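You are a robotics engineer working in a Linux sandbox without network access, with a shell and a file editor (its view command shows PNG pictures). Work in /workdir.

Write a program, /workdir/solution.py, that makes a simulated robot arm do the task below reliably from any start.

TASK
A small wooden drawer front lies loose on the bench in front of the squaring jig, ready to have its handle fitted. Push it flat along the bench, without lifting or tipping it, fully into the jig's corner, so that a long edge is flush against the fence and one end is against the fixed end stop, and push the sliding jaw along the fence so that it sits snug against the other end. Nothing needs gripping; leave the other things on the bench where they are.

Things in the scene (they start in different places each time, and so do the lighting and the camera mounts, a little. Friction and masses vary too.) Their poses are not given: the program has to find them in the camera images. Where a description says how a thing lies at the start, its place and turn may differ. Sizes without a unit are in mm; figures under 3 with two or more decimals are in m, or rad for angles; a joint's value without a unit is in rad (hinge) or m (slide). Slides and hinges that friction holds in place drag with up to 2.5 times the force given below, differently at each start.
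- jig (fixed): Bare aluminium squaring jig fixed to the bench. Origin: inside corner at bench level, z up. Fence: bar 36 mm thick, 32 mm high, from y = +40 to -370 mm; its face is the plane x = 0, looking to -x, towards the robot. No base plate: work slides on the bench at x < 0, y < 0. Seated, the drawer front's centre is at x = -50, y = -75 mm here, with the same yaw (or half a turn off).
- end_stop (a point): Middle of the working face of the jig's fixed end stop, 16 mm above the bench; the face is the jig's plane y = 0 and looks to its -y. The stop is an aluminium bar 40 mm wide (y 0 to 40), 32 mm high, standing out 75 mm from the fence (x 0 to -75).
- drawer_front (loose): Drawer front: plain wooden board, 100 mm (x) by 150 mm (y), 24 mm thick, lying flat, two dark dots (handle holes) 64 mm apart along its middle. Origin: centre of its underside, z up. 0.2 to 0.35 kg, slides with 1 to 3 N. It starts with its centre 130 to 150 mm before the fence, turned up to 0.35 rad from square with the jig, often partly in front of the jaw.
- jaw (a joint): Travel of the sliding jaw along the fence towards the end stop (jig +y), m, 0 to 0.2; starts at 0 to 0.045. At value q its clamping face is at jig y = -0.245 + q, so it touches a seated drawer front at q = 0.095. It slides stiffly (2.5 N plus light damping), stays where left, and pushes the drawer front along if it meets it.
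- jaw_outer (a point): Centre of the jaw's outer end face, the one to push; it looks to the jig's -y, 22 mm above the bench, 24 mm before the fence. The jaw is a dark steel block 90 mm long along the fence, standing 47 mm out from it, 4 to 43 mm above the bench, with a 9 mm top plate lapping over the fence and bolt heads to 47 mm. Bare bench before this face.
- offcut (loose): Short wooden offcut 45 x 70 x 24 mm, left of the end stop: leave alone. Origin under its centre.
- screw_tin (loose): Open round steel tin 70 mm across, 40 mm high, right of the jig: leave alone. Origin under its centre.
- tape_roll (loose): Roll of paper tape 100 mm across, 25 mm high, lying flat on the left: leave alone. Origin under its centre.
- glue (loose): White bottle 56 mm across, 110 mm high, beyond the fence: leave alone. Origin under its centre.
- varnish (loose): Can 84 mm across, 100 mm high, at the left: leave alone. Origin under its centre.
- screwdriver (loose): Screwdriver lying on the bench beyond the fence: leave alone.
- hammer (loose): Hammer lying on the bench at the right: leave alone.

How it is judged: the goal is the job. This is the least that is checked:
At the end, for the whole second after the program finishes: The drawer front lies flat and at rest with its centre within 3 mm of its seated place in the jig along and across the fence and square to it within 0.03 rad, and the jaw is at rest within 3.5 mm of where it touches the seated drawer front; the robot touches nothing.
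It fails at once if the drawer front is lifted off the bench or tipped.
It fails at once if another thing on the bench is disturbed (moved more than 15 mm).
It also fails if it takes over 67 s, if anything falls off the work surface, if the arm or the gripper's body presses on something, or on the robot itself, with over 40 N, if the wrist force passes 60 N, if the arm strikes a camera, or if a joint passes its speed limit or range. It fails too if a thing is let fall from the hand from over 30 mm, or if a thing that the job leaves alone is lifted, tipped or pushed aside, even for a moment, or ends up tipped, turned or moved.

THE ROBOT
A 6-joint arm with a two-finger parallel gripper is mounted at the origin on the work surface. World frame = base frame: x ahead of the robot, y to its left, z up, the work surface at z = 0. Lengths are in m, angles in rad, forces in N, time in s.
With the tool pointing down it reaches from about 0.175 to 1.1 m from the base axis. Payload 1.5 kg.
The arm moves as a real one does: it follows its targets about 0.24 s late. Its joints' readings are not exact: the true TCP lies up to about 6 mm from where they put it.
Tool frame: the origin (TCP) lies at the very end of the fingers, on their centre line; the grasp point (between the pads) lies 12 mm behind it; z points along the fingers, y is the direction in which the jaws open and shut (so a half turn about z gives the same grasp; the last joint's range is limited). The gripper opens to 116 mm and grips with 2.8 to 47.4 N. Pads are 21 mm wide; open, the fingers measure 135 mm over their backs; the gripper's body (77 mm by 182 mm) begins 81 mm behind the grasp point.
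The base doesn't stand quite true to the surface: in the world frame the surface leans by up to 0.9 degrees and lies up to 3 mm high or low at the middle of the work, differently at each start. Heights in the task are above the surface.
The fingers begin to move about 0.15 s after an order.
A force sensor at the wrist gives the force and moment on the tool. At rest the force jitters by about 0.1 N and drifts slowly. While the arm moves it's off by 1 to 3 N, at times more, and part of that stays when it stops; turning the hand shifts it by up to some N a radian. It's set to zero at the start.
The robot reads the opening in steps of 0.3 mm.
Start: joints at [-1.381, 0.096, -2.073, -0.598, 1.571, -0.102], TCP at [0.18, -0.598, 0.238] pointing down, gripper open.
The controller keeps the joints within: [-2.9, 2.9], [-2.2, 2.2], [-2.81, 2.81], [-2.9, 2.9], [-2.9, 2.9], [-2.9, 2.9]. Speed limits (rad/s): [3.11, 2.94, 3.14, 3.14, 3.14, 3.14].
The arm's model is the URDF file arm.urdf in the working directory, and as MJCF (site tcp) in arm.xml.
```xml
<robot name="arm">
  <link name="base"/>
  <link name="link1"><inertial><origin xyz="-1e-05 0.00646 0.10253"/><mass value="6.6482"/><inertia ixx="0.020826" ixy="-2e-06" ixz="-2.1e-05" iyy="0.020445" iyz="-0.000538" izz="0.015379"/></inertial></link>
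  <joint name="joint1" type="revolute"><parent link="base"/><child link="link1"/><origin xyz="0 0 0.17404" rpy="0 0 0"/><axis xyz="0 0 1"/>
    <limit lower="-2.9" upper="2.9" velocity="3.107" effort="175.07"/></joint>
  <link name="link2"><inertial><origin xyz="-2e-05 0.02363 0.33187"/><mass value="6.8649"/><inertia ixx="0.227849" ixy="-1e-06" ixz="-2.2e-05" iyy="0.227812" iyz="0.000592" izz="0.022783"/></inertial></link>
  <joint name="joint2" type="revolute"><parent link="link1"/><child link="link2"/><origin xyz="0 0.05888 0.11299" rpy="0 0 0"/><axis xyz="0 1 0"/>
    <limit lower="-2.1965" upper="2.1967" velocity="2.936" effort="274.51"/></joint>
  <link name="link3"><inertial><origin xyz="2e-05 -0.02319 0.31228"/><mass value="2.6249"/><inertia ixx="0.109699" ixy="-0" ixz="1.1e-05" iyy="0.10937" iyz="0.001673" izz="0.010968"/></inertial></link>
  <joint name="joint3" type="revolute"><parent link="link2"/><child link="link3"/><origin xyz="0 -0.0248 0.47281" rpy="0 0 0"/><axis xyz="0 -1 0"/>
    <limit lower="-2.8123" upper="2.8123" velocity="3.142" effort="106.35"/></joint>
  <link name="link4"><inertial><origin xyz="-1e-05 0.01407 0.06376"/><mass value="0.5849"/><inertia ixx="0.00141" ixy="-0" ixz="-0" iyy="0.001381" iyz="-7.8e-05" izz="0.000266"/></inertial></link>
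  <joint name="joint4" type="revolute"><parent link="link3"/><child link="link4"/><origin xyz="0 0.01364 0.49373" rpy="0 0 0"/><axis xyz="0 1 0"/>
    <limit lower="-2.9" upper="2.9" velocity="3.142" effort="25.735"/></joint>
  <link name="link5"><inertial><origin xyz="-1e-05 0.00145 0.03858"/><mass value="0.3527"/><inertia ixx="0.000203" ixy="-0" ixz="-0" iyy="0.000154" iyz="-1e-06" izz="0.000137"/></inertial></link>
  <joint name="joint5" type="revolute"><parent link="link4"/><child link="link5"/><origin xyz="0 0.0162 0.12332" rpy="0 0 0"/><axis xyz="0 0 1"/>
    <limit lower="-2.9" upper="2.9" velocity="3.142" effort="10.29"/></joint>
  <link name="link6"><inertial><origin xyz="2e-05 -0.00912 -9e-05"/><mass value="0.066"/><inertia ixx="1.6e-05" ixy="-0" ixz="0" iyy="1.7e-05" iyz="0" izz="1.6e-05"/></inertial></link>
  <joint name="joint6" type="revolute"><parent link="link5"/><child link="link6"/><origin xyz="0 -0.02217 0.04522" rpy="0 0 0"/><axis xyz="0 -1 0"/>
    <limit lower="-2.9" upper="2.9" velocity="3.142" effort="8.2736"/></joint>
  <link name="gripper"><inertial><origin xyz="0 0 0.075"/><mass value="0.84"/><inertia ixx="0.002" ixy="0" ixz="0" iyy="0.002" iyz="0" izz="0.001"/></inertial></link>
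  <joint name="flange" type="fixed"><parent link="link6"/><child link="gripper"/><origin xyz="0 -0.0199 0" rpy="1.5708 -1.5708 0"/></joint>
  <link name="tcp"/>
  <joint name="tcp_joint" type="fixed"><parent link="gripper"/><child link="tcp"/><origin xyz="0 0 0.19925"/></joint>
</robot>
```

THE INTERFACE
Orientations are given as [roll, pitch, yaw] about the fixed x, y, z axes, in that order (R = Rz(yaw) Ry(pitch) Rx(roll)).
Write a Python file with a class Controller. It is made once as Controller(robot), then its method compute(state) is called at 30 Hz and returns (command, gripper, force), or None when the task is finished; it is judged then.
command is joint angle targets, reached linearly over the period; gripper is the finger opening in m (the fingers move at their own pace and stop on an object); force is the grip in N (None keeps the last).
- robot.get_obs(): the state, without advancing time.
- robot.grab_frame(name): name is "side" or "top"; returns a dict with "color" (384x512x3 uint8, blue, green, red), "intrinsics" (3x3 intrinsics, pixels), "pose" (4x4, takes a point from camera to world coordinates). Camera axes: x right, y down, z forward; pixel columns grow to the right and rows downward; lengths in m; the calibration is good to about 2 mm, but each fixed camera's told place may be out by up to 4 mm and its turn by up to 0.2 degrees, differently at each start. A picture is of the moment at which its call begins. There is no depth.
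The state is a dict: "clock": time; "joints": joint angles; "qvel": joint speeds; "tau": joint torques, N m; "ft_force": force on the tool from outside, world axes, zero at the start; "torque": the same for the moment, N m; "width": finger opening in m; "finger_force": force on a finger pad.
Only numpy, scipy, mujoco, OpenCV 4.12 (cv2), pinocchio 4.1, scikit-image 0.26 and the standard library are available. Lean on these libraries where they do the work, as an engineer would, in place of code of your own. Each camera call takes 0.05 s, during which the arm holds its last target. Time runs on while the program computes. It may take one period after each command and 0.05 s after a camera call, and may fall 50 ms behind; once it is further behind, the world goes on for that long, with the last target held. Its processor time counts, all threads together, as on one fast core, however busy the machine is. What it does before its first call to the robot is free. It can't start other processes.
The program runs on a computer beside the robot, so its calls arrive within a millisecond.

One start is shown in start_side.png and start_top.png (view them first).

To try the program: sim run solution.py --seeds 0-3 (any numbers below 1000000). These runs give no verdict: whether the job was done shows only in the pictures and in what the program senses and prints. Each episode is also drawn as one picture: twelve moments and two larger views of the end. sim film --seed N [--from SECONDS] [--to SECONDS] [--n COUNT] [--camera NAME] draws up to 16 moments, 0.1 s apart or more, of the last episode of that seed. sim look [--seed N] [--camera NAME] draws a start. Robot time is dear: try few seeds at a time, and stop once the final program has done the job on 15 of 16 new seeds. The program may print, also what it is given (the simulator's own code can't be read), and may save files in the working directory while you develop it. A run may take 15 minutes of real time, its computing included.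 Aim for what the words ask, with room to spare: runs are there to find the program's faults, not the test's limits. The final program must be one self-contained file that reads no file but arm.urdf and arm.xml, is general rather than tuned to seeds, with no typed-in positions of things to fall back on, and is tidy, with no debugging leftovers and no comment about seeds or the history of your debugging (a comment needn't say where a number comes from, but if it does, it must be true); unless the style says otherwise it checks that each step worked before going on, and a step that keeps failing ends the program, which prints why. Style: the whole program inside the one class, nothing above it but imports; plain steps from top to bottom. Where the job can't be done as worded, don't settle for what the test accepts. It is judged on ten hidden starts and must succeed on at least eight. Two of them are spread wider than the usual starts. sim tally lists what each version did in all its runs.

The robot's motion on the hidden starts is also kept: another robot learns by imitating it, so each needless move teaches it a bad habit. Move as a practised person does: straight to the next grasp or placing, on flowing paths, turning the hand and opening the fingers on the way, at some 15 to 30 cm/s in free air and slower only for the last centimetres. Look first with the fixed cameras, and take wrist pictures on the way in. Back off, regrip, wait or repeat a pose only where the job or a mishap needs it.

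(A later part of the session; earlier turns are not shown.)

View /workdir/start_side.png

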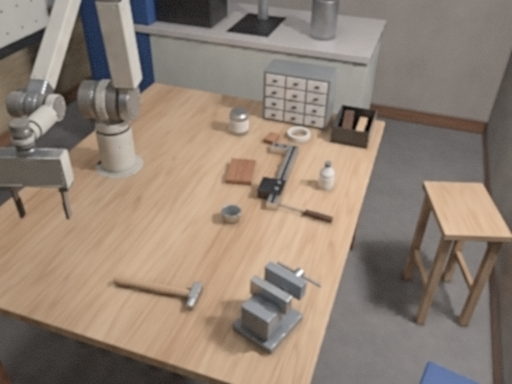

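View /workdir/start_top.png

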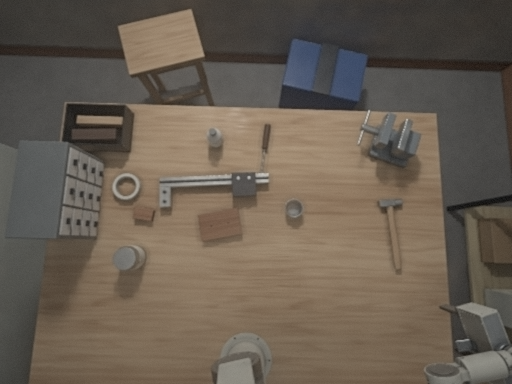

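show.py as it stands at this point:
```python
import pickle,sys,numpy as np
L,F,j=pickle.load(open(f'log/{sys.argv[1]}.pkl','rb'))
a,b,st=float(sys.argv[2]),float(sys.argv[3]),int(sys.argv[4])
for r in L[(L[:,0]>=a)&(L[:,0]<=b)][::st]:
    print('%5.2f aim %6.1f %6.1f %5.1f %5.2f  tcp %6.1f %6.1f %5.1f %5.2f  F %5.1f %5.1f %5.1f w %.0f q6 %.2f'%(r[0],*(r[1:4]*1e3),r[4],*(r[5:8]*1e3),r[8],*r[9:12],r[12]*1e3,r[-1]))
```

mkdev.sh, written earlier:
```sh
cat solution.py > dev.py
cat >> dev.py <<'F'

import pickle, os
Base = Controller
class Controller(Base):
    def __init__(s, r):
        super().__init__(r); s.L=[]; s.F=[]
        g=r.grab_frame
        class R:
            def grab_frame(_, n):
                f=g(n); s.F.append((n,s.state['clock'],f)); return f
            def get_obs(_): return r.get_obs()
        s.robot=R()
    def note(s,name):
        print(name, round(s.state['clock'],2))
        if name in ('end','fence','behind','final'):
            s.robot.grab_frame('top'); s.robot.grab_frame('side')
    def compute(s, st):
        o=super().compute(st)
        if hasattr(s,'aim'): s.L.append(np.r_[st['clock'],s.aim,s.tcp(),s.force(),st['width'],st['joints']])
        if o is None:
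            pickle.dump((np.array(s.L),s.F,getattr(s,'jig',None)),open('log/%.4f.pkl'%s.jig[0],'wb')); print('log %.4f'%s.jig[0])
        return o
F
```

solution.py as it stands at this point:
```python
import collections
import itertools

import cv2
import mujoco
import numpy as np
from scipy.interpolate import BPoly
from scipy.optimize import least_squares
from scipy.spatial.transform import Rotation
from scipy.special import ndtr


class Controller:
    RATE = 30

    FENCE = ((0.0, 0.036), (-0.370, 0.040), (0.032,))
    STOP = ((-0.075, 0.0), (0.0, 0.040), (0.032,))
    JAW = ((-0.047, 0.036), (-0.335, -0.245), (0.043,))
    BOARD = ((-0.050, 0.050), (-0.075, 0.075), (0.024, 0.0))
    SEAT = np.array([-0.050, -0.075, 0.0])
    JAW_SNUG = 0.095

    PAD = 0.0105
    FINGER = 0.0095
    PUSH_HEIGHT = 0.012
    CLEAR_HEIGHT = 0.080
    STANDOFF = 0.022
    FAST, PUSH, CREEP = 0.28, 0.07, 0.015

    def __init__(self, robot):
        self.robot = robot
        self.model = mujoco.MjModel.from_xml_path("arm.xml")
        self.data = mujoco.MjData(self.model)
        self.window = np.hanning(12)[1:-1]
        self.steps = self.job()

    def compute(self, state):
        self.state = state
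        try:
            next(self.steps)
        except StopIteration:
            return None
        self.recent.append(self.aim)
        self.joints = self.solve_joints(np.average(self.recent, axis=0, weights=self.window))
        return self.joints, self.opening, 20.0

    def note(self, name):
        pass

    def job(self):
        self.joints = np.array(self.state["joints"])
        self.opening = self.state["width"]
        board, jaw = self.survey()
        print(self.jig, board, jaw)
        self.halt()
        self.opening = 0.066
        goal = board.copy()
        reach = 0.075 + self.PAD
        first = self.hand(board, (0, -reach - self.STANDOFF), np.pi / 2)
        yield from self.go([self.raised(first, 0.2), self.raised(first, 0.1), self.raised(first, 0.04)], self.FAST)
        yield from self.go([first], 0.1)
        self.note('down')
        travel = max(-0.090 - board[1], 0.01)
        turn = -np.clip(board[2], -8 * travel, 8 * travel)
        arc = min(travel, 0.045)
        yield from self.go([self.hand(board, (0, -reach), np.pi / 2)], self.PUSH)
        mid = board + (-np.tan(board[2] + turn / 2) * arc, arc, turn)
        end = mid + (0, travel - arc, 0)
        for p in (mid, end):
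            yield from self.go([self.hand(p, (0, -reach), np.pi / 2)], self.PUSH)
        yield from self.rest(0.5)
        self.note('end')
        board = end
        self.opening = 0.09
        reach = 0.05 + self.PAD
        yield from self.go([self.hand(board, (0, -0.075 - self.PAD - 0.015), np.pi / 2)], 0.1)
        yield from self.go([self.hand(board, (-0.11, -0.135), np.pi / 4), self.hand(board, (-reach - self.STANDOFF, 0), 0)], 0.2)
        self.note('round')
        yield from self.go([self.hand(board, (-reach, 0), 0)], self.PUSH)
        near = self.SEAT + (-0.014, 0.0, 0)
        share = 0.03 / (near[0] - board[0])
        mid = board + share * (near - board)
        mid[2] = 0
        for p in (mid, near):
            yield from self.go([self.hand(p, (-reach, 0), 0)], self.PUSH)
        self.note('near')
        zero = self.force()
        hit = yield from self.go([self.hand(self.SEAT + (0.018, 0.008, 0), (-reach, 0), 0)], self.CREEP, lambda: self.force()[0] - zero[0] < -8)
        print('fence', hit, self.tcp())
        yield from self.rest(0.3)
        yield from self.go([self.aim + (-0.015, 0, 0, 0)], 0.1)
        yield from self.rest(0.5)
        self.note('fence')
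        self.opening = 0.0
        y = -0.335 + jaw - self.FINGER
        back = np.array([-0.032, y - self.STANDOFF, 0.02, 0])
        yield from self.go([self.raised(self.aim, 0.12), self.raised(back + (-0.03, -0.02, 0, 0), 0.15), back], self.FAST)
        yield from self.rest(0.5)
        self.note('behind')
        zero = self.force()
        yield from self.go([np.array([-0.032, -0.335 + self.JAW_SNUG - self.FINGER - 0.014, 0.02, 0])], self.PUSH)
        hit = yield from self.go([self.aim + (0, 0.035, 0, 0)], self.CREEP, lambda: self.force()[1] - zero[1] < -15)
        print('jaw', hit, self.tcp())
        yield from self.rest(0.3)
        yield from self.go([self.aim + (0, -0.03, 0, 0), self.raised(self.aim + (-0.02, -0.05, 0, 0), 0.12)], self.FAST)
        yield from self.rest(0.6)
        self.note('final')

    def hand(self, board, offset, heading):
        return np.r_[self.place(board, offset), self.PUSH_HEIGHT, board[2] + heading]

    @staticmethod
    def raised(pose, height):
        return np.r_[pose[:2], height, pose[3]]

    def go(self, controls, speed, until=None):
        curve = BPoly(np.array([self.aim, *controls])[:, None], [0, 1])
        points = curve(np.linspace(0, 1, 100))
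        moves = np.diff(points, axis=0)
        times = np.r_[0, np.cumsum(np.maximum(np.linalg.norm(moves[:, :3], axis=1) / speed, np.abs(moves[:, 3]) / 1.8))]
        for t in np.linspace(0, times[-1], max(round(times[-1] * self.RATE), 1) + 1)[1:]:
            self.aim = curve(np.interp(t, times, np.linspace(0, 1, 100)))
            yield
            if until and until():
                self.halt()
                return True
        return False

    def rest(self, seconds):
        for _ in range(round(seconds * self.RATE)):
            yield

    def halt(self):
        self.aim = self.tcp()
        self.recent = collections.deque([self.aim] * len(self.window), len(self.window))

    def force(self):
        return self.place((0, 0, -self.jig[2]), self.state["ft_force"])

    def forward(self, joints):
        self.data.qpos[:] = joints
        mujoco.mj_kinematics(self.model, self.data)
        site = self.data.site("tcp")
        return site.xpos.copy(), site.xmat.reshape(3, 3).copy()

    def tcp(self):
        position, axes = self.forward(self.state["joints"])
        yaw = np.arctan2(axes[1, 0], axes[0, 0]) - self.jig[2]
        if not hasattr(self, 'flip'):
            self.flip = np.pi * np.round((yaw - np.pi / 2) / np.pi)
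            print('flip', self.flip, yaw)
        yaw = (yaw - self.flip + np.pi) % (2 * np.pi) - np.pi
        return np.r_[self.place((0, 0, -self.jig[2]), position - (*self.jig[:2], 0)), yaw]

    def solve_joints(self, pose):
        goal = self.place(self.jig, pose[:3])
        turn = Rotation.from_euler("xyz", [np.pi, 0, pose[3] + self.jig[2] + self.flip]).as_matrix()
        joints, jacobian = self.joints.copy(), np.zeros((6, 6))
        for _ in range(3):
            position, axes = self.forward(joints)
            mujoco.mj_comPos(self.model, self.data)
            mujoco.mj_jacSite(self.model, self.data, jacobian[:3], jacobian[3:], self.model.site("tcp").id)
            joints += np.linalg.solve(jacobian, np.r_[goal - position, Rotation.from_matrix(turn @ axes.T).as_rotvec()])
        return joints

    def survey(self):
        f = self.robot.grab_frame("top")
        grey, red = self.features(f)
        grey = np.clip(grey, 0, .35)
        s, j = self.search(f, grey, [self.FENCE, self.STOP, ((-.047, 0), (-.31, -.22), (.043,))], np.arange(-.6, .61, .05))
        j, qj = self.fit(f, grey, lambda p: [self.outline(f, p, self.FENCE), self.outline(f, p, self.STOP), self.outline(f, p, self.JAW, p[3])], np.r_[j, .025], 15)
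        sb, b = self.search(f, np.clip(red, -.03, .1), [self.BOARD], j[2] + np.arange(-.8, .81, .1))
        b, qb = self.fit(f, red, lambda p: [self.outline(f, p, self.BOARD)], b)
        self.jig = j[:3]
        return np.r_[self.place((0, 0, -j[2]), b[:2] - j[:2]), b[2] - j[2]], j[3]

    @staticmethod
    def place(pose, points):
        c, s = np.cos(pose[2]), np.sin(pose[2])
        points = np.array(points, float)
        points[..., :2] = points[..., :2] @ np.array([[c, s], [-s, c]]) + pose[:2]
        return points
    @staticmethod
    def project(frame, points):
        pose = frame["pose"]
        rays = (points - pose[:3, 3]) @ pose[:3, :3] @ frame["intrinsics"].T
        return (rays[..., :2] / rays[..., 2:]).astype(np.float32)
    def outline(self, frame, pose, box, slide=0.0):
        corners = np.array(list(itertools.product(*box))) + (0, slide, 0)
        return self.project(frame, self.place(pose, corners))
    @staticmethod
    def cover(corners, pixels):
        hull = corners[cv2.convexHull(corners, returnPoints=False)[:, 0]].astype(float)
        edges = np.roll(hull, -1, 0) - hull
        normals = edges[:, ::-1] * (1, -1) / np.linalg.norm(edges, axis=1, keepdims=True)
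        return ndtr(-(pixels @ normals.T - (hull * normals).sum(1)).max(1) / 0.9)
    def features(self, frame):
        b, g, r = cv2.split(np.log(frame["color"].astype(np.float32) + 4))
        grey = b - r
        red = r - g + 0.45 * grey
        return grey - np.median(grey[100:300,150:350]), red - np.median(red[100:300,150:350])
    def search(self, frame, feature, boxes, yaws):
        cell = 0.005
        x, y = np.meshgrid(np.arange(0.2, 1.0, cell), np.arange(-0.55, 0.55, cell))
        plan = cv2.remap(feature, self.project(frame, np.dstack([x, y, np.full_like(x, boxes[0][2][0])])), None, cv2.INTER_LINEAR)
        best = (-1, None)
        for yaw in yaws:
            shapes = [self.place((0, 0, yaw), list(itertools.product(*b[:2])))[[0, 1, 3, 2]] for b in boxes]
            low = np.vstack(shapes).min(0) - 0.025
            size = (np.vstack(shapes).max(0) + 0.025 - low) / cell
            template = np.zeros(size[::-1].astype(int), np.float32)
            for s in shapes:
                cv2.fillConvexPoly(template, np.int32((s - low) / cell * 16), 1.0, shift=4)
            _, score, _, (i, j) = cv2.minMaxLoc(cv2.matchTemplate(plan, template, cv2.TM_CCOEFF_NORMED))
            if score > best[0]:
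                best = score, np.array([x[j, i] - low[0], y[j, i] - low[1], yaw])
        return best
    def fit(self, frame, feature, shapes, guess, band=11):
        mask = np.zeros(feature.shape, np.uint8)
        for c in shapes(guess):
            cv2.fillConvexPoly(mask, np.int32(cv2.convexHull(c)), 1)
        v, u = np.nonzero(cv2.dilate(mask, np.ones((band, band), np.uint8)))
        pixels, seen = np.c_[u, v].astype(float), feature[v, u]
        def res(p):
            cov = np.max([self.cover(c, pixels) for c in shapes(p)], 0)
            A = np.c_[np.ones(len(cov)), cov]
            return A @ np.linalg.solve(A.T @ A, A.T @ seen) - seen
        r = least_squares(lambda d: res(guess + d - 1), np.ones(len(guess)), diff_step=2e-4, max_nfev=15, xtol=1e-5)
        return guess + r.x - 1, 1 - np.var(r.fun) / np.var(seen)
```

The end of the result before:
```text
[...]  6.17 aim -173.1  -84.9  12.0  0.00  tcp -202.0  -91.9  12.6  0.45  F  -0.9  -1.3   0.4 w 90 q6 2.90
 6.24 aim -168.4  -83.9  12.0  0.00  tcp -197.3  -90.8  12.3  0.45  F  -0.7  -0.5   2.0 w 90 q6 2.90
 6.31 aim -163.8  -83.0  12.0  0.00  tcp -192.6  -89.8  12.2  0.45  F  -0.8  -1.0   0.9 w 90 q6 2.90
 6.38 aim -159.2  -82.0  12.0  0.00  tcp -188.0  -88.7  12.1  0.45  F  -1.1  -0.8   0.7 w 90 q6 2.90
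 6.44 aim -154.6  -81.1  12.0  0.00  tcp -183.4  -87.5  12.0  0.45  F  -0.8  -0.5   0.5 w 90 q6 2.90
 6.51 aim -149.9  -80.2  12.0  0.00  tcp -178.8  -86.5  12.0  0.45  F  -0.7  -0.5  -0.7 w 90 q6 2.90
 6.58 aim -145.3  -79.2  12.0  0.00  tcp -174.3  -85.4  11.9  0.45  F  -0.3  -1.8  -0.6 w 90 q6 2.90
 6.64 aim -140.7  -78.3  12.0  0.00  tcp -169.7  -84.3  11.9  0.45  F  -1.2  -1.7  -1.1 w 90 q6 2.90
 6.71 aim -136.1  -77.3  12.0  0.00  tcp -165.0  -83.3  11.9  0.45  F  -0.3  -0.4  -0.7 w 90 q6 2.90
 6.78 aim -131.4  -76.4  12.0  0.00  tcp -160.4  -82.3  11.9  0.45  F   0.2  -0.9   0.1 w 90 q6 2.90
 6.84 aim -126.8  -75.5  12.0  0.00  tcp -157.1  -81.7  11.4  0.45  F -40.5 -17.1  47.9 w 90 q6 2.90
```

```bash
cd /workdir; python - <<'E'
s=open('solution.py').read()
s=s.replace("), np.pi / 2)","), -np.pi / 2)").replace("0.07, 0.015","0.07, 0.008")
s=s.replace("""        yield from self.go([self.hand(board, (-0.11, -0.135), np.pi / 4), self.hand(board, (-reach - self.STANDOFF, 0), 0)], 0.2)
""","""        to = self.hand(board, (-reach - self.STANDOFF, 0), 0)
        yield from self.go([self.raised(self.aim, 0.08), self.raised(to + (-0.02, 0, 0, 0), 0.08), to], 0.2)
""")
s=s.replace("""        if not hasattr(self, 'flip'):
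            self.flip = np.pi * np.round((yaw - np.pi / 2) / np.pi)
            print('flip', self.flip, yaw)
        yaw = (yaw - self.flip + np.pi) % (2 * np.pi) - np.pi
""","").replace(" + self.flip","")
s=s.replace("self.SEAT + (-0.014, 0.0, 0)","self.SEAT + (-0.014, -0.006, 0)").replace("(0.018, 0.008, 0)","(0.018, -0.006, 0)")
s=s.replace("        self.note('near')\n","        yield from self.rest(0.6)\n        self.note('near')\n")
open('solution.py','w').write(s)
E
sed -i "s/('end','fence'/('end','near','fence'/; s/>35: print/>50: print/" mkdev.sh
sh mkdev.sh; sim run dev.py --seeds 6-6; python show.py $(ls -t log | head -1 | sed s/.pkl//) 6.5 30 2
```

```text
seed 6: ran (18.84 s, 0.06 s of it while the program computed)
  peaks (forces smoothed over 0.04 s; joint_speed as a share of its limit): {'wrist_N': 18.71, 'joint_speed': 0.46}
  printed:
    [ 0.58658878  0.2262699  -0.01845691] [-0.13583704 -0.12155067  0.13337169] 0.04459500922286419
    down 3.01
    end 4.31
    round 5.64
    near 7.61
    fence True [-0.11092188 -0.08096459  0.01183986 -0.00031819]
    fence 10.81
    behind 12.68
    jaw True [-0.02835565 -0.25033452  0.02013811 -0.00288488]
    final 17.44
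    log 0.5866
seed 6 drawn, picture: /workdir/pics/film_27_6.png
1 run
 6.51 aim -156.9  -84.9  12.0  0.00  tcp -185.1  -87.5  13.6  0.00  F  -2.0   0.3   0.2 w 90 q6 0.21
 6.58 aim -152.3  -84.4  12.0  0.00  tcp -180.9  -86.6  13.1  0.00  F  -1.6  -1.0   0.6 w 90 q6 0.21
 6.64 aim -147.6  -83.8  12.0  0.00  tcp -176.6  -85.7  12.8  0.00  F  -2.7  -0.7   0.4 w 90 q6 0.21
 6.71 aim -143.0  -83.3  12.0  0.00  tcp -172.1  -85.1  12.5  0.00  F  -1.8   0.5   0.9 w 90 q6 0.20
 6.78 aim -138.4  -82.7  12.0  0.00  tcp -167.4  -84.8  12.4  0.00  F  -1.3   0.0   1.8 w 90 q6 0.20
 6.84 aim -133.8  -82.1  12.0  0.00  tcp -162.7  -84.6  12.3  0.00  F  -1.3  -0.1   1.9 w 90 q6 0.20
 6.91 aim -129.1  -81.6  12.0  0.00  tcp -158.0  -84.4  12.2  0.00  F  -1.8  -1.2   0.9 w 90 q6 0.20
 6.97 aim -124.5  -81.0  12.0  0.00  tcp -153.4  -84.1  12.1  0.00  F  -1.6  -0.4   1.9 w 90 q6 0.20
 7.04 aim -124.5  -81.0  12.0  0.00  tcp -148.8  -83.7  12.0  0.00  F  -2.5   0.0   1.6 w 90 q6 0.20
 7.11 aim -124.5  -81.0  12.0  0.00  tcp -144.2  -83.3  12.0  0.00  F  -2.3   0.3   1.1 w 90 q6 0.20
 7.17 aim -124.5  -81.0  12.0  0.00  tcp -139.6  -82.8  11.9  0.00  F  -1.3  -0.4   0.2 w 90 q6 0.20
 7.24 aim -124.5  -81.0  12.0  0.00  tcp -135.2  -82.3  11.9 -0.00  F  -1.8  -0.1  -1.4 w 90 q6 0.20
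 7.31 aim -124.5  -81.0  12.0  0.00  tcp -131.2  -81.8  11.9 -0.00  F  -1.2   0.3   0.2 w 90 q6 0.20
 7.38 aim -124.5  -81.0  12.0  0.00  tcp -128.2  -81.5  12.0 -0.00  F  -0.9  -0.0  -0.2 w 90 q6 0.20
 7.44 aim -124.5  -81.0  12.0  0.00  tcp -126.4  -81.3  12.0 -0.00  F  -0.8  -0.3  -0.1 w 90 q6 0.20
 7.51 aim -124.5  -81.0  12.0  0.00  tcp -125.6  -81.2  12.0 -0.00  F  -1.4  -0.5  -0.2 w 90 q6 0.20
 7.58 aim -124.5  -81.0  12.0  0.00  tcp -125.3  -81.1  12.0 -0.00  F  -1.5  -0.6   0.2 w 90 q6 0.20
 7.74 aim -124.0  -81.0  12.0  0.00  tcp -124.9  -81.1  12.0  0.00  F  -1.3  -0.3   0.2 w 90 q6 0.20
 7.81 aim -123.4  -81.0  12.0  0.00  tcp -124.8  -81.0  12.0  0.00  F  -1.4  -0.3   0.1 w 90 q6 0.20
 7.88 aim -122.9  -81.0  12.0  0.00  tcp -124.7  -81.0  12.0  0.00  F  -1.4  -0.2   0.2 w 90 q6 0.20
 7.94 aim -122.4  -81.0  12.0  0.00  tcp -124.6  -81.0  12.0  0.00  F  -1.4  -0.3   0.2 w 90 q6 0.20
 8.01 aim -121.8  -81.0  12.0  0.00  tcp -124.5  -81.0  12.0  0.00  F  -1.5  -0.2   0.1 w 90 q6 0.20
 8.07 aim -121.3  -81.0  12.0  0.00  tcp -124.3  -81.0  12.0  0.00  F  -1.6  -0.4   0.1 w 90 q6 0.20
 8.14 aim -120.8  -81.0  12.0  0.00  tcp -123.9  -81.0  12.0  0.00  F  -1.7  -0.3   0.2 w 90 q6 0.20
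 8.21 aim -120.2  -81.0  12.0  0.00  tcp -123.5  -81.0  12.0  0.00  F  -1.5  -0.3   0.0 w 90 q6 0.20
 8.28 aim -119.7  -81.0  12.0  0.00  tcp -123.0  -81.0  12.0  0.00  F  -1.3  -0.1  -0.3 w 90 q6 0.20
 8.34 aim -119.2  -81.0  12.0  0.00  tcp -122.5  -81.0  12.0  0.00  F  -1.6  -0.1  -0.1 w 90 q6 0.20
 8.41 aim -118.6  -81.0  12.0  0.00  tcp -122.0  -81.0  12.0  0.00  F  -1.6   0.1  -0.4 w 90 q6 0.19
 8.47 aim -118.1  -81.0  12.0  0.00  tcp -121.5  -81.0  12.0 -0.00  F  -1.5   0.2  -0.3 w 90 q6 0.19
 8.54 aim -117.6  -81.0  12.0  0.00  tcp -120.9  -81.0  12.0 -0.00  F  -1.4   0.0  -0.2 w 90 q6 0.19
 8.61 aim -117.0  -81.0  12.0  0.00  tcp -120.4  -81.0  12.0 -0.00  F  -1.6  -0.1  -0.6 w 90 q6 0.19
 8.68 aim -116.5  -81.0  12.0  0.00  tcp -119.9  -81.0  11.9 -0.00  F  -1.2  -0.1  -0.6 w 90 q6 0.19
 8.74 aim -116.0  -81.0  12.0  0.00  tcp -119.3  -81.0  12.0 -0.00  F  -1.4   0.3  -0.3 w 90 q6 0.19
 8.81 aim -115.4  -81.0  12.0  0.00  tcp -118.8  -81.0  12.0  0.00  F  -1.4  -0.1  -0.6 w 90 q6 0.19
 8.88 aim -114.9  -81.0  12.0  0.00  tcp -118.2  -81.0  12.0 -0.00  F  -1.4  -0.1  -0.4 w 90 q6 0.19
 8.94 aim -114.4  -81.0  12.0  0.00  tcp -117.7  -81.0  12.0 -0.00  F  -1.6  -0.2  -0.7 w 90 q6 0.19
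 9.01 aim -113.8  -81.0  12.0  0.00  tcp -117.2  -81.0  12.0 -0.00  F  -1.1   0.3  -0.2 w 90 q6 0.19
 9.07 aim -113.3  -81.0  12.0  0.00  tcp -116.6  -81.0  12.0 -0.00  F  -1.1  -0.0  -0.5 w 90 q6 0.19
 9.14 aim -112.8  -81.0  12.0  0.00  tcp -116.1  -81.0  12.0  0.00  F  -1.4   0.1  -0.5 w 90 q6 0.19
 9.21 aim -112.2  -81.0  12.0  0.00  tcp -115.6  -81.0  12.0  0.00  F  -1.3  -0.5  -0.6 w 90 q6 0.19
 9.28 aim -111.7  -81.0  12.0  0.00  tcp -115.0  -81.0  12.0  0.00  F  -1.2  -0.4  -0.7 w 90 q6 0.19
 9.34 aim -111.2  -81.0  12.0  0.00  tcp -114.5  -81.0  12.0 -0.00  F  -1.0  -0.3  -1.0 w 90 q6 0.19
 9.41 aim -110.6  -81.0  12.0  0.00  tcp -114.0  -81.0  12.0  0.00  F  -1.0  -0.4  -0.8 w 90 q6 0.19
 9.47 aim -110.1  -81.0  12.0  0.00  tcp -113.4  -81.0  12.0 -0.00  F  -1.3  -0.2  -0.8 w 90 q6 0.19
 9.54 aim -109.6  -81.0  12.0  0.00  tcp -112.9  -81.0  12.0  0.00  F  -1.4  -0.4  -0.6 w 90 q6 0.19
 9.61 aim -109.0  -81.0  12.0  0.00  tcp -112.4  -81.0  12.0  0.00  F  -1.1  -0.5  -0.5 w 90 q6 0.19
 9.68 aim -108.5  -81.0  12.0  0.00  tcp -111.8  -81.0  12.0  0.00  F  -1.3  -0.3  -0.6 w 90 q6 0.19
 9.74 aim -108.0  -81.0  12.0  0.00  tcp -111.3  -81.0  12.0  0.00  F  -1.4  -0.5  -0.4 w 90 q6 0.19
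 9.81 aim -107.4  -81.0  12.0  0.00  tcp -111.0  -81.0  11.9 -0.00  F  -6.1   0.6   5.4 w 90 q6 0.19
 9.88 aim -110.9  -81.0  11.8 -0.00  tcp -110.9  -81.0  11.8 -0.00  F -10.2   0.9  10.4 w 90 q6 0.19
 9.94 aim -110.9  -81.0  11.8 -0.00  tcp -110.9  -81.0  11.7 -0.00  F -11.8   0.7  11.9 w 90 q6 0.19
10.01 aim -110.9  -81.0  11.8 -0.00  tcp -110.9  -81.0  11.6 -0.00  F -11.5   0.6  11.2 w 90 q6 0.19
10.07 aim -110.9  -81.0  11.8 -0.00  tcp -110.9  -81.0  11.6 -0.00  F -11.4   0.6  10.9 w 90 q6 0.19
10.14 aim -110.9  -81.0  11.8 -0.00  tcp -110.9  -81.0  11.6 -0.00  F -11.4   0.6  10.8 w 90 q6 0.19
10.21 aim -118.4  -81.0  11.8 -0.00  tcp -110.9  -81.0  11.7 -0.00  F -11.4   0.6  10.9 w 90 q6 0.19
10.28 aim -125.9  -81.0  11.8 -0.00  tcp -110.9  -81.0  11.6 -0.00  F -11.3   0.7  10.8 w 90 q6 0.19
10.34 aim -125.9  -81.0  11.8 -0.00  tcp -110.9  -81.0  11.7 -0.00  F -11.4   0.6  10.9 w 90 q6 0.19
10.41 aim -125.9  -81.0  11.8 -0.00  tcp -110.9  -81.0  11.7 -0.00  F -11.4   0.6  10.9 w 90 q6 0.19
10.47 aim -125.9  -81.0  11.8 -0.00  tcp -110.9  -81.0  11.6 -0.00  F -10.9   0.7  10.7 w 90 q6 0.19
10.54 aim -125.9  -81.0  11.8 -0.00  tcp -111.8  -81.2  11.2 -0.00  F   0.2   0.6  -0.2 w 90 q6 0.19
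10.61 aim -125.9  -81.0  11.8 -0.00  tcp -114.2  -81.7  10.8 -0.00  F  -0.2  -0.9  -0.2 w 90 q6 0.19
10.68 aim -125.9  -81.0  11.8 -0.00  tcp -118.1  -82.4  10.4 -0.00  F  -0.4  -1.1  -0.7 w 90 q6 0.19
10.74 aim -125.9  -81.0  11.8 -0.00  tcp -121.7  -83.1  10.3 -0.00  F  -1.2  -0.5  -0.8 w 90 q6 0.19
10.81 aim -125.8  -81.6  21.1 -0.00  tcp -123.7  -83.2  10.6 -0.00  F  -1.0  -0.6  -0.6 w 90 q6 0.20
10.97 aim -124.5  -86.8  38.9 -0.00  tcp -124.9  -82.0  11.6 -0.00  F  -0.9  -0.4   0.1 w 90 q6 0.20
11.04 aim -122.0  -96.4  54.6 -0.00  tcp -125.1  -81.6  11.8 -0.00  F  -0.9  -0.1   0.4 w 90 q6 0.20
11.11 aim -118.7 -109.1  67.7 -0.00  tcp -125.2  -81.3  12.2 -0.00  F  -1.0  -0.2   0.1 w 87 q6 0.20
11.18 aim -114.8 -123.7  78.5 -0.00  tcp -124.5  -81.2  14.5 -0.00  F   0.6  -0.7   0.2 w 80 q6 0.20
11.24 aim -110.5 -139.6  87.2 -0.00  tcp -125.4  -81.4  18.6  0.00  F  -0.8  -0.4  -0.8 w 72 q6 0.19
11.31 aim -105.9 -156.2  94.1 -0.00  tcp -125.6  -83.1  26.5  0.00  F  -0.6   0.1  -1.0 w 63 q6 0.19
11.38 aim -101.0 -173.4  99.4 -0.00  tcp -123.9  -87.7  37.8  0.01  F  -1.4   0.8  -1.3 w 54 q6 0.17
11.44 aim  -95.8 -190.9 103.0 -0.00  tcp -120.9  -95.5  50.7  0.01  F  -1.2   0.9   0.4 w 45 q6 0.16
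11.51 aim  -90.3 -208.5 105.2 -0.00  tcp -117.6 -106.1  63.0  0.01  F  -0.1   0.1   2.3 w 37 q6 0.13
11.57 aim  -84.6 -226.2 105.8 -0.00  tcp -114.9 -119.0  73.3  0.01  F  -0.3  -0.9   0.2 w 28 q6 0.11
11.64 aim  -78.7 -243.8 104.7 -0.00  tcp -112.9 -133.6  81.2  0.01  F  -0.4  -0.4   0.8 w 19 q6 0.08
11.71 aim  -72.4 -261.1 101.7 -0.00  tcp -110.1 -149.2  87.5  0.01  F   1.8  -0.0   0.9 w 11 q6 0.04
11.78 aim  -65.9 -277.7  96.4 -0.00  tcp -105.6 -165.4  93.0  0.01  F   0.2  -0.8   1.5 w 3 q6 0.01
11.84 aim  -59.1 -293.1  88.5 -0.00  tcp -100.2 -182.1  97.4  0.01  F   2.1  -1.1   1.1 w 1 q6 -0.03
11.91 aim  -52.2 -306.4  77.6 -0.00  tcp  -94.5 -199.2 100.3  0.01  F   0.1  -0.9  -0.1 w 1 q6 -0.06
11.97 aim  -45.5 -316.3  63.4 -0.00  tcp  -88.0 -216.4 103.1  0.01  F  -1.2  -2.6   1.1 w 1 q6 -0.09
12.04 aim  -39.4 -321.9  46.8 -0.00  tcp  -81.6 -233.4 103.6  0.01  F  -1.7  -0.0   0.9 w 1 q6 -0.13
12.11 aim  -34.2 -322.9  29.0 -0.00  tcp  -76.4 -250.0 100.5  0.01  F  -1.4  -1.0   1.1 w 1 q6 -0.16
12.18 aim  -32.0 -321.9  20.0  0.00  tcp  -70.4 -265.7  95.3  0.00  F  -0.0   0.6   0.9 w 1 q6 -0.19
12.24 aim  -32.0 -321.9  20.0  0.00  tcp  -63.5 -280.2  88.1  0.00  F  -0.8  -2.1   0.4 w 1 q6 -0.21
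12.31 aim  -32.0 -321.9  20.0  0.00  tcp  -56.7 -292.7  78.2  0.00  F   0.3  -0.4   2.1 w 1 q6 -0.23
12.38 aim  -32.0 -321.9  20.0  0.00  tcp  -50.4 -302.3  66.0  0.00  F   0.8  -0.7   0.7 w 1 q6 -0.24
12.44 aim  -32.0 -321.9  20.0  0.00  tcp  -45.3 -308.8  52.7  0.00  F   0.4  -1.1   0.5 w 1 q6 -0.25
12.51 aim  -32.0 -321.9  20.0  0.00  tcp  -42.0 -312.6  40.4  0.00  F   0.2  -0.4  -1.3 w 1 q6 -0.26
12.57 aim  -32.0 -321.9  20.0  0.00  tcp  -40.1 -314.5  31.3  0.00  F  -0.5  -0.6  -0.6 w 1 q6 -0.26
12.64 aim  -32.0 -321.9  20.0  0.00  tcp  -38.5 -315.7  26.0  0.00  F  -0.5  -1.1   0.0 w 1 q6 -0.26
12.81 aim  -32.0 -317.2  20.0  0.00  tcp  -33.8 -319.0  22.7  0.00  F  -1.1  -0.2   0.2 w 1 q6 -0.27
12.88 aim  -32.0 -312.6  20.0  0.00  tcp  -32.7 -320.0  22.4  0.00  F  -1.3   0.1  -0.0 w 1 q6 -0.27
12.94 aim  -32.0 -307.9  20.0  0.00  tcp  -32.3 -320.7  21.9  0.00  F  -0.4  -0.1   0.2 w 1 q6 -0.27
13.01 aim  -32.0 -303.2  20.0  0.00  tcp  -32.1 -320.9  21.4  0.00  F  -0.8  -0.2  -0.2 w 1 q6 -0.27
13.07 aim  -32.0 -298.5  20.0  0.00  tcp  -32.2 -320.9  21.0  0.00  F  -0.3  -0.1  -0.3 w 1 q6 -0.27
13.14 aim  -32.0 -293.9  20.0  0.00  tcp  -32.2 -320.8  20.7 -0.00  F  -0.3   0.0  -0.2 w 1 q6 -0.26
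13.21 aim  -32.0 -289.2  20.0  0.00  tcp  -31.9 -319.4  20.8 -0.00  F  -0.1  -0.2  -0.7 w 1 q6 -0.26
13.28 aim  -32.0 -284.5  20.0  0.00  tcp  -31.2 -316.0  20.9 -0.01  F  -0.7  -1.4  -0.7 w 1 q6 -0.25
13.34 aim  -32.0 -279.9  20.0  0.00  tcp  -30.4 -311.4  21.0 -0.00  F  -0.1  -1.3  -0.9 w 1 q6 -0.24
13.41 aim  -32.0 -275.2  20.0  0.00  tcp  -29.6 -306.4  21.1 -0.00  F  -1.4  -0.5  -0.3 w 1 q6 -0.24
13.47 aim  -32.0 -270.5  20.0  0.00  tcp  -28.8 -301.3  21.2 -0.00  F  -1.7  -0.2  -0.1 w 1 q6 -0.23
13.54 aim  -32.0 -265.8  20.0  0.00  tcp  -28.7 -297.0  21.2 -0.00  F  -4.3  -6.4   5.2 w 1 q6 -0.22
13.61 aim  -32.0 -263.2  20.0  0.00  tcp  -28.6 -292.3  21.0 -0.00  F  -2.1  -5.3   5.3 w 1 q6 -0.21
13.68 aim  -32.0 -262.7  20.0  0.00  tcp  -28.6 -287.7  20.9 -0.00  F  -1.5  -6.6   6.0 w 1 q6 -0.20
13.74 aim  -32.0 -262.2  20.0  0.00  tcp  -28.5 -283.0  20.7 -0.00  F  -0.9  -6.1   6.0 w 1 q6 -0.20
13.81 aim  -32.0 -261.6  20.0  0.00  tcp  -28.5 -278.4  20.6 -0.00  F  -0.6  -6.3   6.4 w 1 q6 -0.19
13.88 aim  -32.0 -261.1  20.0  0.00  tcp  -28.4 -274.1  20.5 -0.00  F  -0.7  -6.8   6.4 w 1 q6 -0.18
13.94 aim  -32.0 -260.6  20.0  0.00  tcp  -28.4 -270.4  20.4 -0.00  F  -1.0  -5.7   5.5 w 1 q6 -0.17
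14.01 aim  -32.0 -260.0  20.0  0.00  tcp  -28.4 -267.7  20.3 -0.00  F  -1.2  -5.4   5.4 w 1 q6 -0.17
14.07 aim  -32.0 -259.5  20.0  0.00  tcp  -28.4 -265.8  20.3 -0.00  F  -0.9  -5.7   5.6 w 1 q6 -0.17
14.14 aim  -32.0 -259.0  20.0  0.00  tcp  -28.4 -264.6  20.2 -0.00  F  -0.7  -5.6   6.0 w 1 q6 -0.16
14.21 aim  -32.0 -258.4  20.0  0.00  tcp  -28.4 -263.6  20.2 -0.00  F  -0.4  -5.6   6.1 w 1 q6 -0.16
14.28 aim  -32.0 -257.9  20.0  0.00  tcp  -28.4 -262.9  20.2 -0.00  F  -0.6  -5.9   5.9 w 1 q6 -0.16
14.34 aim  -32.0 -257.4  20.0  0.00  tcp  -28.4 -262.3  20.2 -0.00  F  -0.4  -5.5   6.1 w 1 q6 -0.16
14.41 aim  -32.0 -256.8  20.0  0.00  tcp  -28.4 -261.7  20.2 -0.00  F  -1.2  -5.4   6.1 w 1 q6 -0.16
14.47 aim  -32.0 -256.3  20.0  0.00  tcp  -28.4 -261.2  20.2 -0.00  F  -0.2  -5.6   5.7 w 1 q6 -0.16
14.54 aim  -32.0 -255.8  20.0  0.00  tcp  -28.4 -260.6  20.2 -0.00  F  -0.5  -5.6   6.1 w 1 q6 -0.16
14.61 aim  -32.0 -255.2  20.0  0.00  tcp  -28.4 -260.1  20.2 -0.00  F  -0.6  -5.8   6.6 w 1 q6 -0.16
14.68 aim  -32.0 -254.7  20.0  0.00  tcp  -28.4 -259.5  20.2 -0.00  F  -0.2  -6.0   6.0 w 1 q6 -0.15
14.74 aim  -32.0 -254.1  20.0  0.00  tcp  -28.4 -259.0  20.1 -0.00  F  -0.5  -5.8   6.3 w 1 q6 -0.15
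14.81 aim  -32.0 -253.6  20.0  0.00  tcp  -28.4 -258.4  20.1 -0.00  F   0.0  -5.7   5.8 w 1 q6 -0.15
14.88 aim  -32.0 -253.1  20.0  0.00  tcp  -28.4 -257.9  20.1 -0.00  F  -0.3  -5.8   6.1 w 1 q6 -0.15
14.94 aim  -32.0 -252.5  20.0  0.00  tcp  -28.4 -257.4  20.1 -0.00  F  -0.6  -5.6   6.6 w 1 q6 -0.15
15.01 aim  -32.0 -252.0  20.0  0.00  tcp  -28.4 -256.8  20.1 -0.00  F  -0.1  -5.8   6.0 w 1 q6 -0.15
15.07 aim  -32.0 -251.5  20.0  0.00  tcp  -28.4 -256.3  20.1 -0.00  F  -0.1  -5.9   6.3 w 1 q6 -0.15
15.14 aim  -32.0 -250.9  20.0  0.00  tcp  -28.4 -255.8  20.1 -0.00  F  -0.4  -6.1   6.8 w 1 q6 -0.15
15.21 aim  -32.0 -250.4  20.0  0.00  tcp  -28.4 -255.3  20.1 -0.00  F  -0.9  -6.7   7.0 w 1 q6 -0.15
15.28 aim  -32.0 -249.9  20.0  0.00  tcp  -28.4 -254.8  20.1 -0.00  F  -1.5  -6.6   7.2 w 1 q6 -0.15
15.34 aim  -32.0 -249.3  20.0  0.00  tcp  -28.3 -254.3  20.1 -0.00  F  -1.2  -6.9   6.7 w 1 q6 -0.14
15.41 aim  -32.0 -248.8  20.0  0.00  tcp  -28.3 -253.8  20.1 -0.00  F  -1.4  -6.3   6.9 w 1 q6 -0.14
15.47 aim  -32.0 -248.3  20.0  0.00  tcp  -28.3 -253.2  20.1 -0.00  F  -2.4  -6.5   6.9 w 1 q6 -0.14
15.54 aim  -32.0 -247.7  20.0  0.00  tcp  -28.3 -252.7  20.1 -0.00  F  -2.0  -6.5   6.3 w 1 q6 -0.14
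15.61 aim  -32.0 -247.2  20.0  0.00  tcp  -28.3 -252.2  20.1 -0.00  F  -2.2  -6.5   6.5 w 1 q6 -0.14
15.68 aim  -32.0 -246.7  20.0  0.00  tcp  -28.3 -251.6  20.1 -0.00  F  -0.1  -6.4   6.8 w 1 q6 -0.14
15.74 aim  -32.0 -246.1  20.0  0.00  tcp  -28.3 -251.1  20.1 -0.00  F   0.1  -6.3   6.2 w 1 q6 -0.14
15.81 aim  -32.0 -245.6  20.0  0.00  tcp  -28.3 -250.7  20.1 -0.00  F  -0.4  -9.3   6.4 w 1 q6 -0.14
15.88 aim  -32.0 -245.1  20.0  0.00  tcp  -28.3 -250.6  20.1 -0.00  F  -0.0 -10.4   6.2 w 1 q6 -0.14
15.94 aim  -32.0 -244.5  20.0  0.00  tcp  -28.4 -250.3  20.1 -0.00  F  -0.5 -11.2   6.7 w 1 q6 -0.14
16.01 aim  -32.0 -244.0  20.0  0.00  tcp  -28.4 -250.3  20.1 -0.00  F  -0.3 -13.4   6.1 w 1 q6 -0.14
16.07 aim  -32.0 -243.5  20.0  0.00  tcp  -28.4 -250.3  20.1 -0.00  F  -0.5 -15.1   5.6 w 1 q6 -0.13
16.14 aim  -28.4 -250.3  20.1 -0.00  tcp  -28.4 -250.3  20.2 -0.00  F  -0.0 -17.1   5.4 w 1 q6 -0.13
16.21 aim  -28.4 -250.3  20.1 -0.00  tcp  -28.4 -250.3  20.2 -0.00  F   0.5 -18.1   5.2 w 0 q6 -0.13
16.27 aim  -28.4 -250.3  20.1 -0.00  tcp  -28.4 -250.3  20.2 -0.00  F   0.5 -18.0   5.2 w 0 q6 -0.13
16.34 aim  -28.4 -250.3  20.1 -0.00  tcp  -28.4 -250.3  20.2 -0.00  F   0.5 -18.1   5.2 w 0 q6 -0.13
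16.41 aim  -28.8 -259.1  22.4 -0.00  tcp  -28.4 -250.3  20.2 -0.00  F   0.4 -18.0   5.2 w 0 q6 -0.13
16.48 aim  -31.3 -272.0  35.0 -0.00  tcp  -28.4 -250.3  20.2 -0.00  F   0.7 -18.0   5.2 w 0 q6 -0.13
16.54 aim  -34.5 -280.5  50.9 -0.00  tcp  -28.4 -250.3  20.2 -0.00  F   0.8 -18.1   5.0 w 0 q6 -0.13
16.61 aim  -37.9 -287.0  67.7 -0.00  tcp  -28.4 -250.4  20.2 -0.00  F   1.2 -15.8   4.5 w 1 q6 -0.13
16.68 aim  -41.3 -292.2  84.9 -0.00  tcp  -28.4 -250.4  20.2  0.00  F   2.8  -5.2  -0.4 w 1 q6 -0.14
16.74 aim  -44.8 -296.6 102.4 -0.00  tcp  -29.5 -252.0  21.2  0.00  F   0.3   0.3  -1.2 w 1 q6 -0.15
16.81 aim  -48.4 -300.3 120.0 -0.00  tcp  -30.1 -257.9  26.7  0.00  F  -0.3   1.4  -1.9 w 1 q6 -0.16
16.88 aim  -48.4 -300.3 120.0 -0.00  tcp  -30.3 -265.9  37.2  0.00  F   0.6   2.2   0.7 w 1 q6 -0.17
16.94 aim  -48.4 -300.3 120.0 -0.00  tcp  -31.8 -273.8  50.4  0.00  F  -0.4  -1.0   1.8 w 1 q6 -0.18
17.01 aim  -48.4 -300.3 120.0 -0.00  tcp  -34.2 -280.7  65.3  0.00  F  -2.3  -2.7  -1.2 w 1 q6 -0.20
17.07 aim  -48.4 -300.3 120.0 -0.00  tcp  -36.7 -286.5  81.0  0.00  F  -2.3  -0.8   1.6 w 1 q6 -0.21
17.14 aim  -48.4 -300.3 120.0 -0.00  tcp  -38.6 -291.1  95.7 -0.00  F  -0.7   0.1   1.0 w 1 q6 -0.22
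17.21 aim  -48.4 -300.3 120.0 -0.00  tcp  -40.0 -294.4 107.2 -0.00  F  -2.1  -0.7   0.7 w 1 q6 -0.22
17.27 aim  -48.4 -300.3 120.0 -0.00  tcp  -41.3 -296.4 114.6 -0.00  F  -1.1   0.3   1.0 w 1 q6 -0.23
17.34 aim  -48.4 -300.3 120.0 -0.00  tcp  -43.2 -297.5 117.7 -0.00  F  -1.5   0.4  -0.2 w 1 q6 -0.23
17.41 aim  -48.4 -300.3 120.0 -0.00  tcp  -45.2 -298.2 118.4 -0.00  F  -0.6   0.8  -0.2 w 1 q6 -0.23
```

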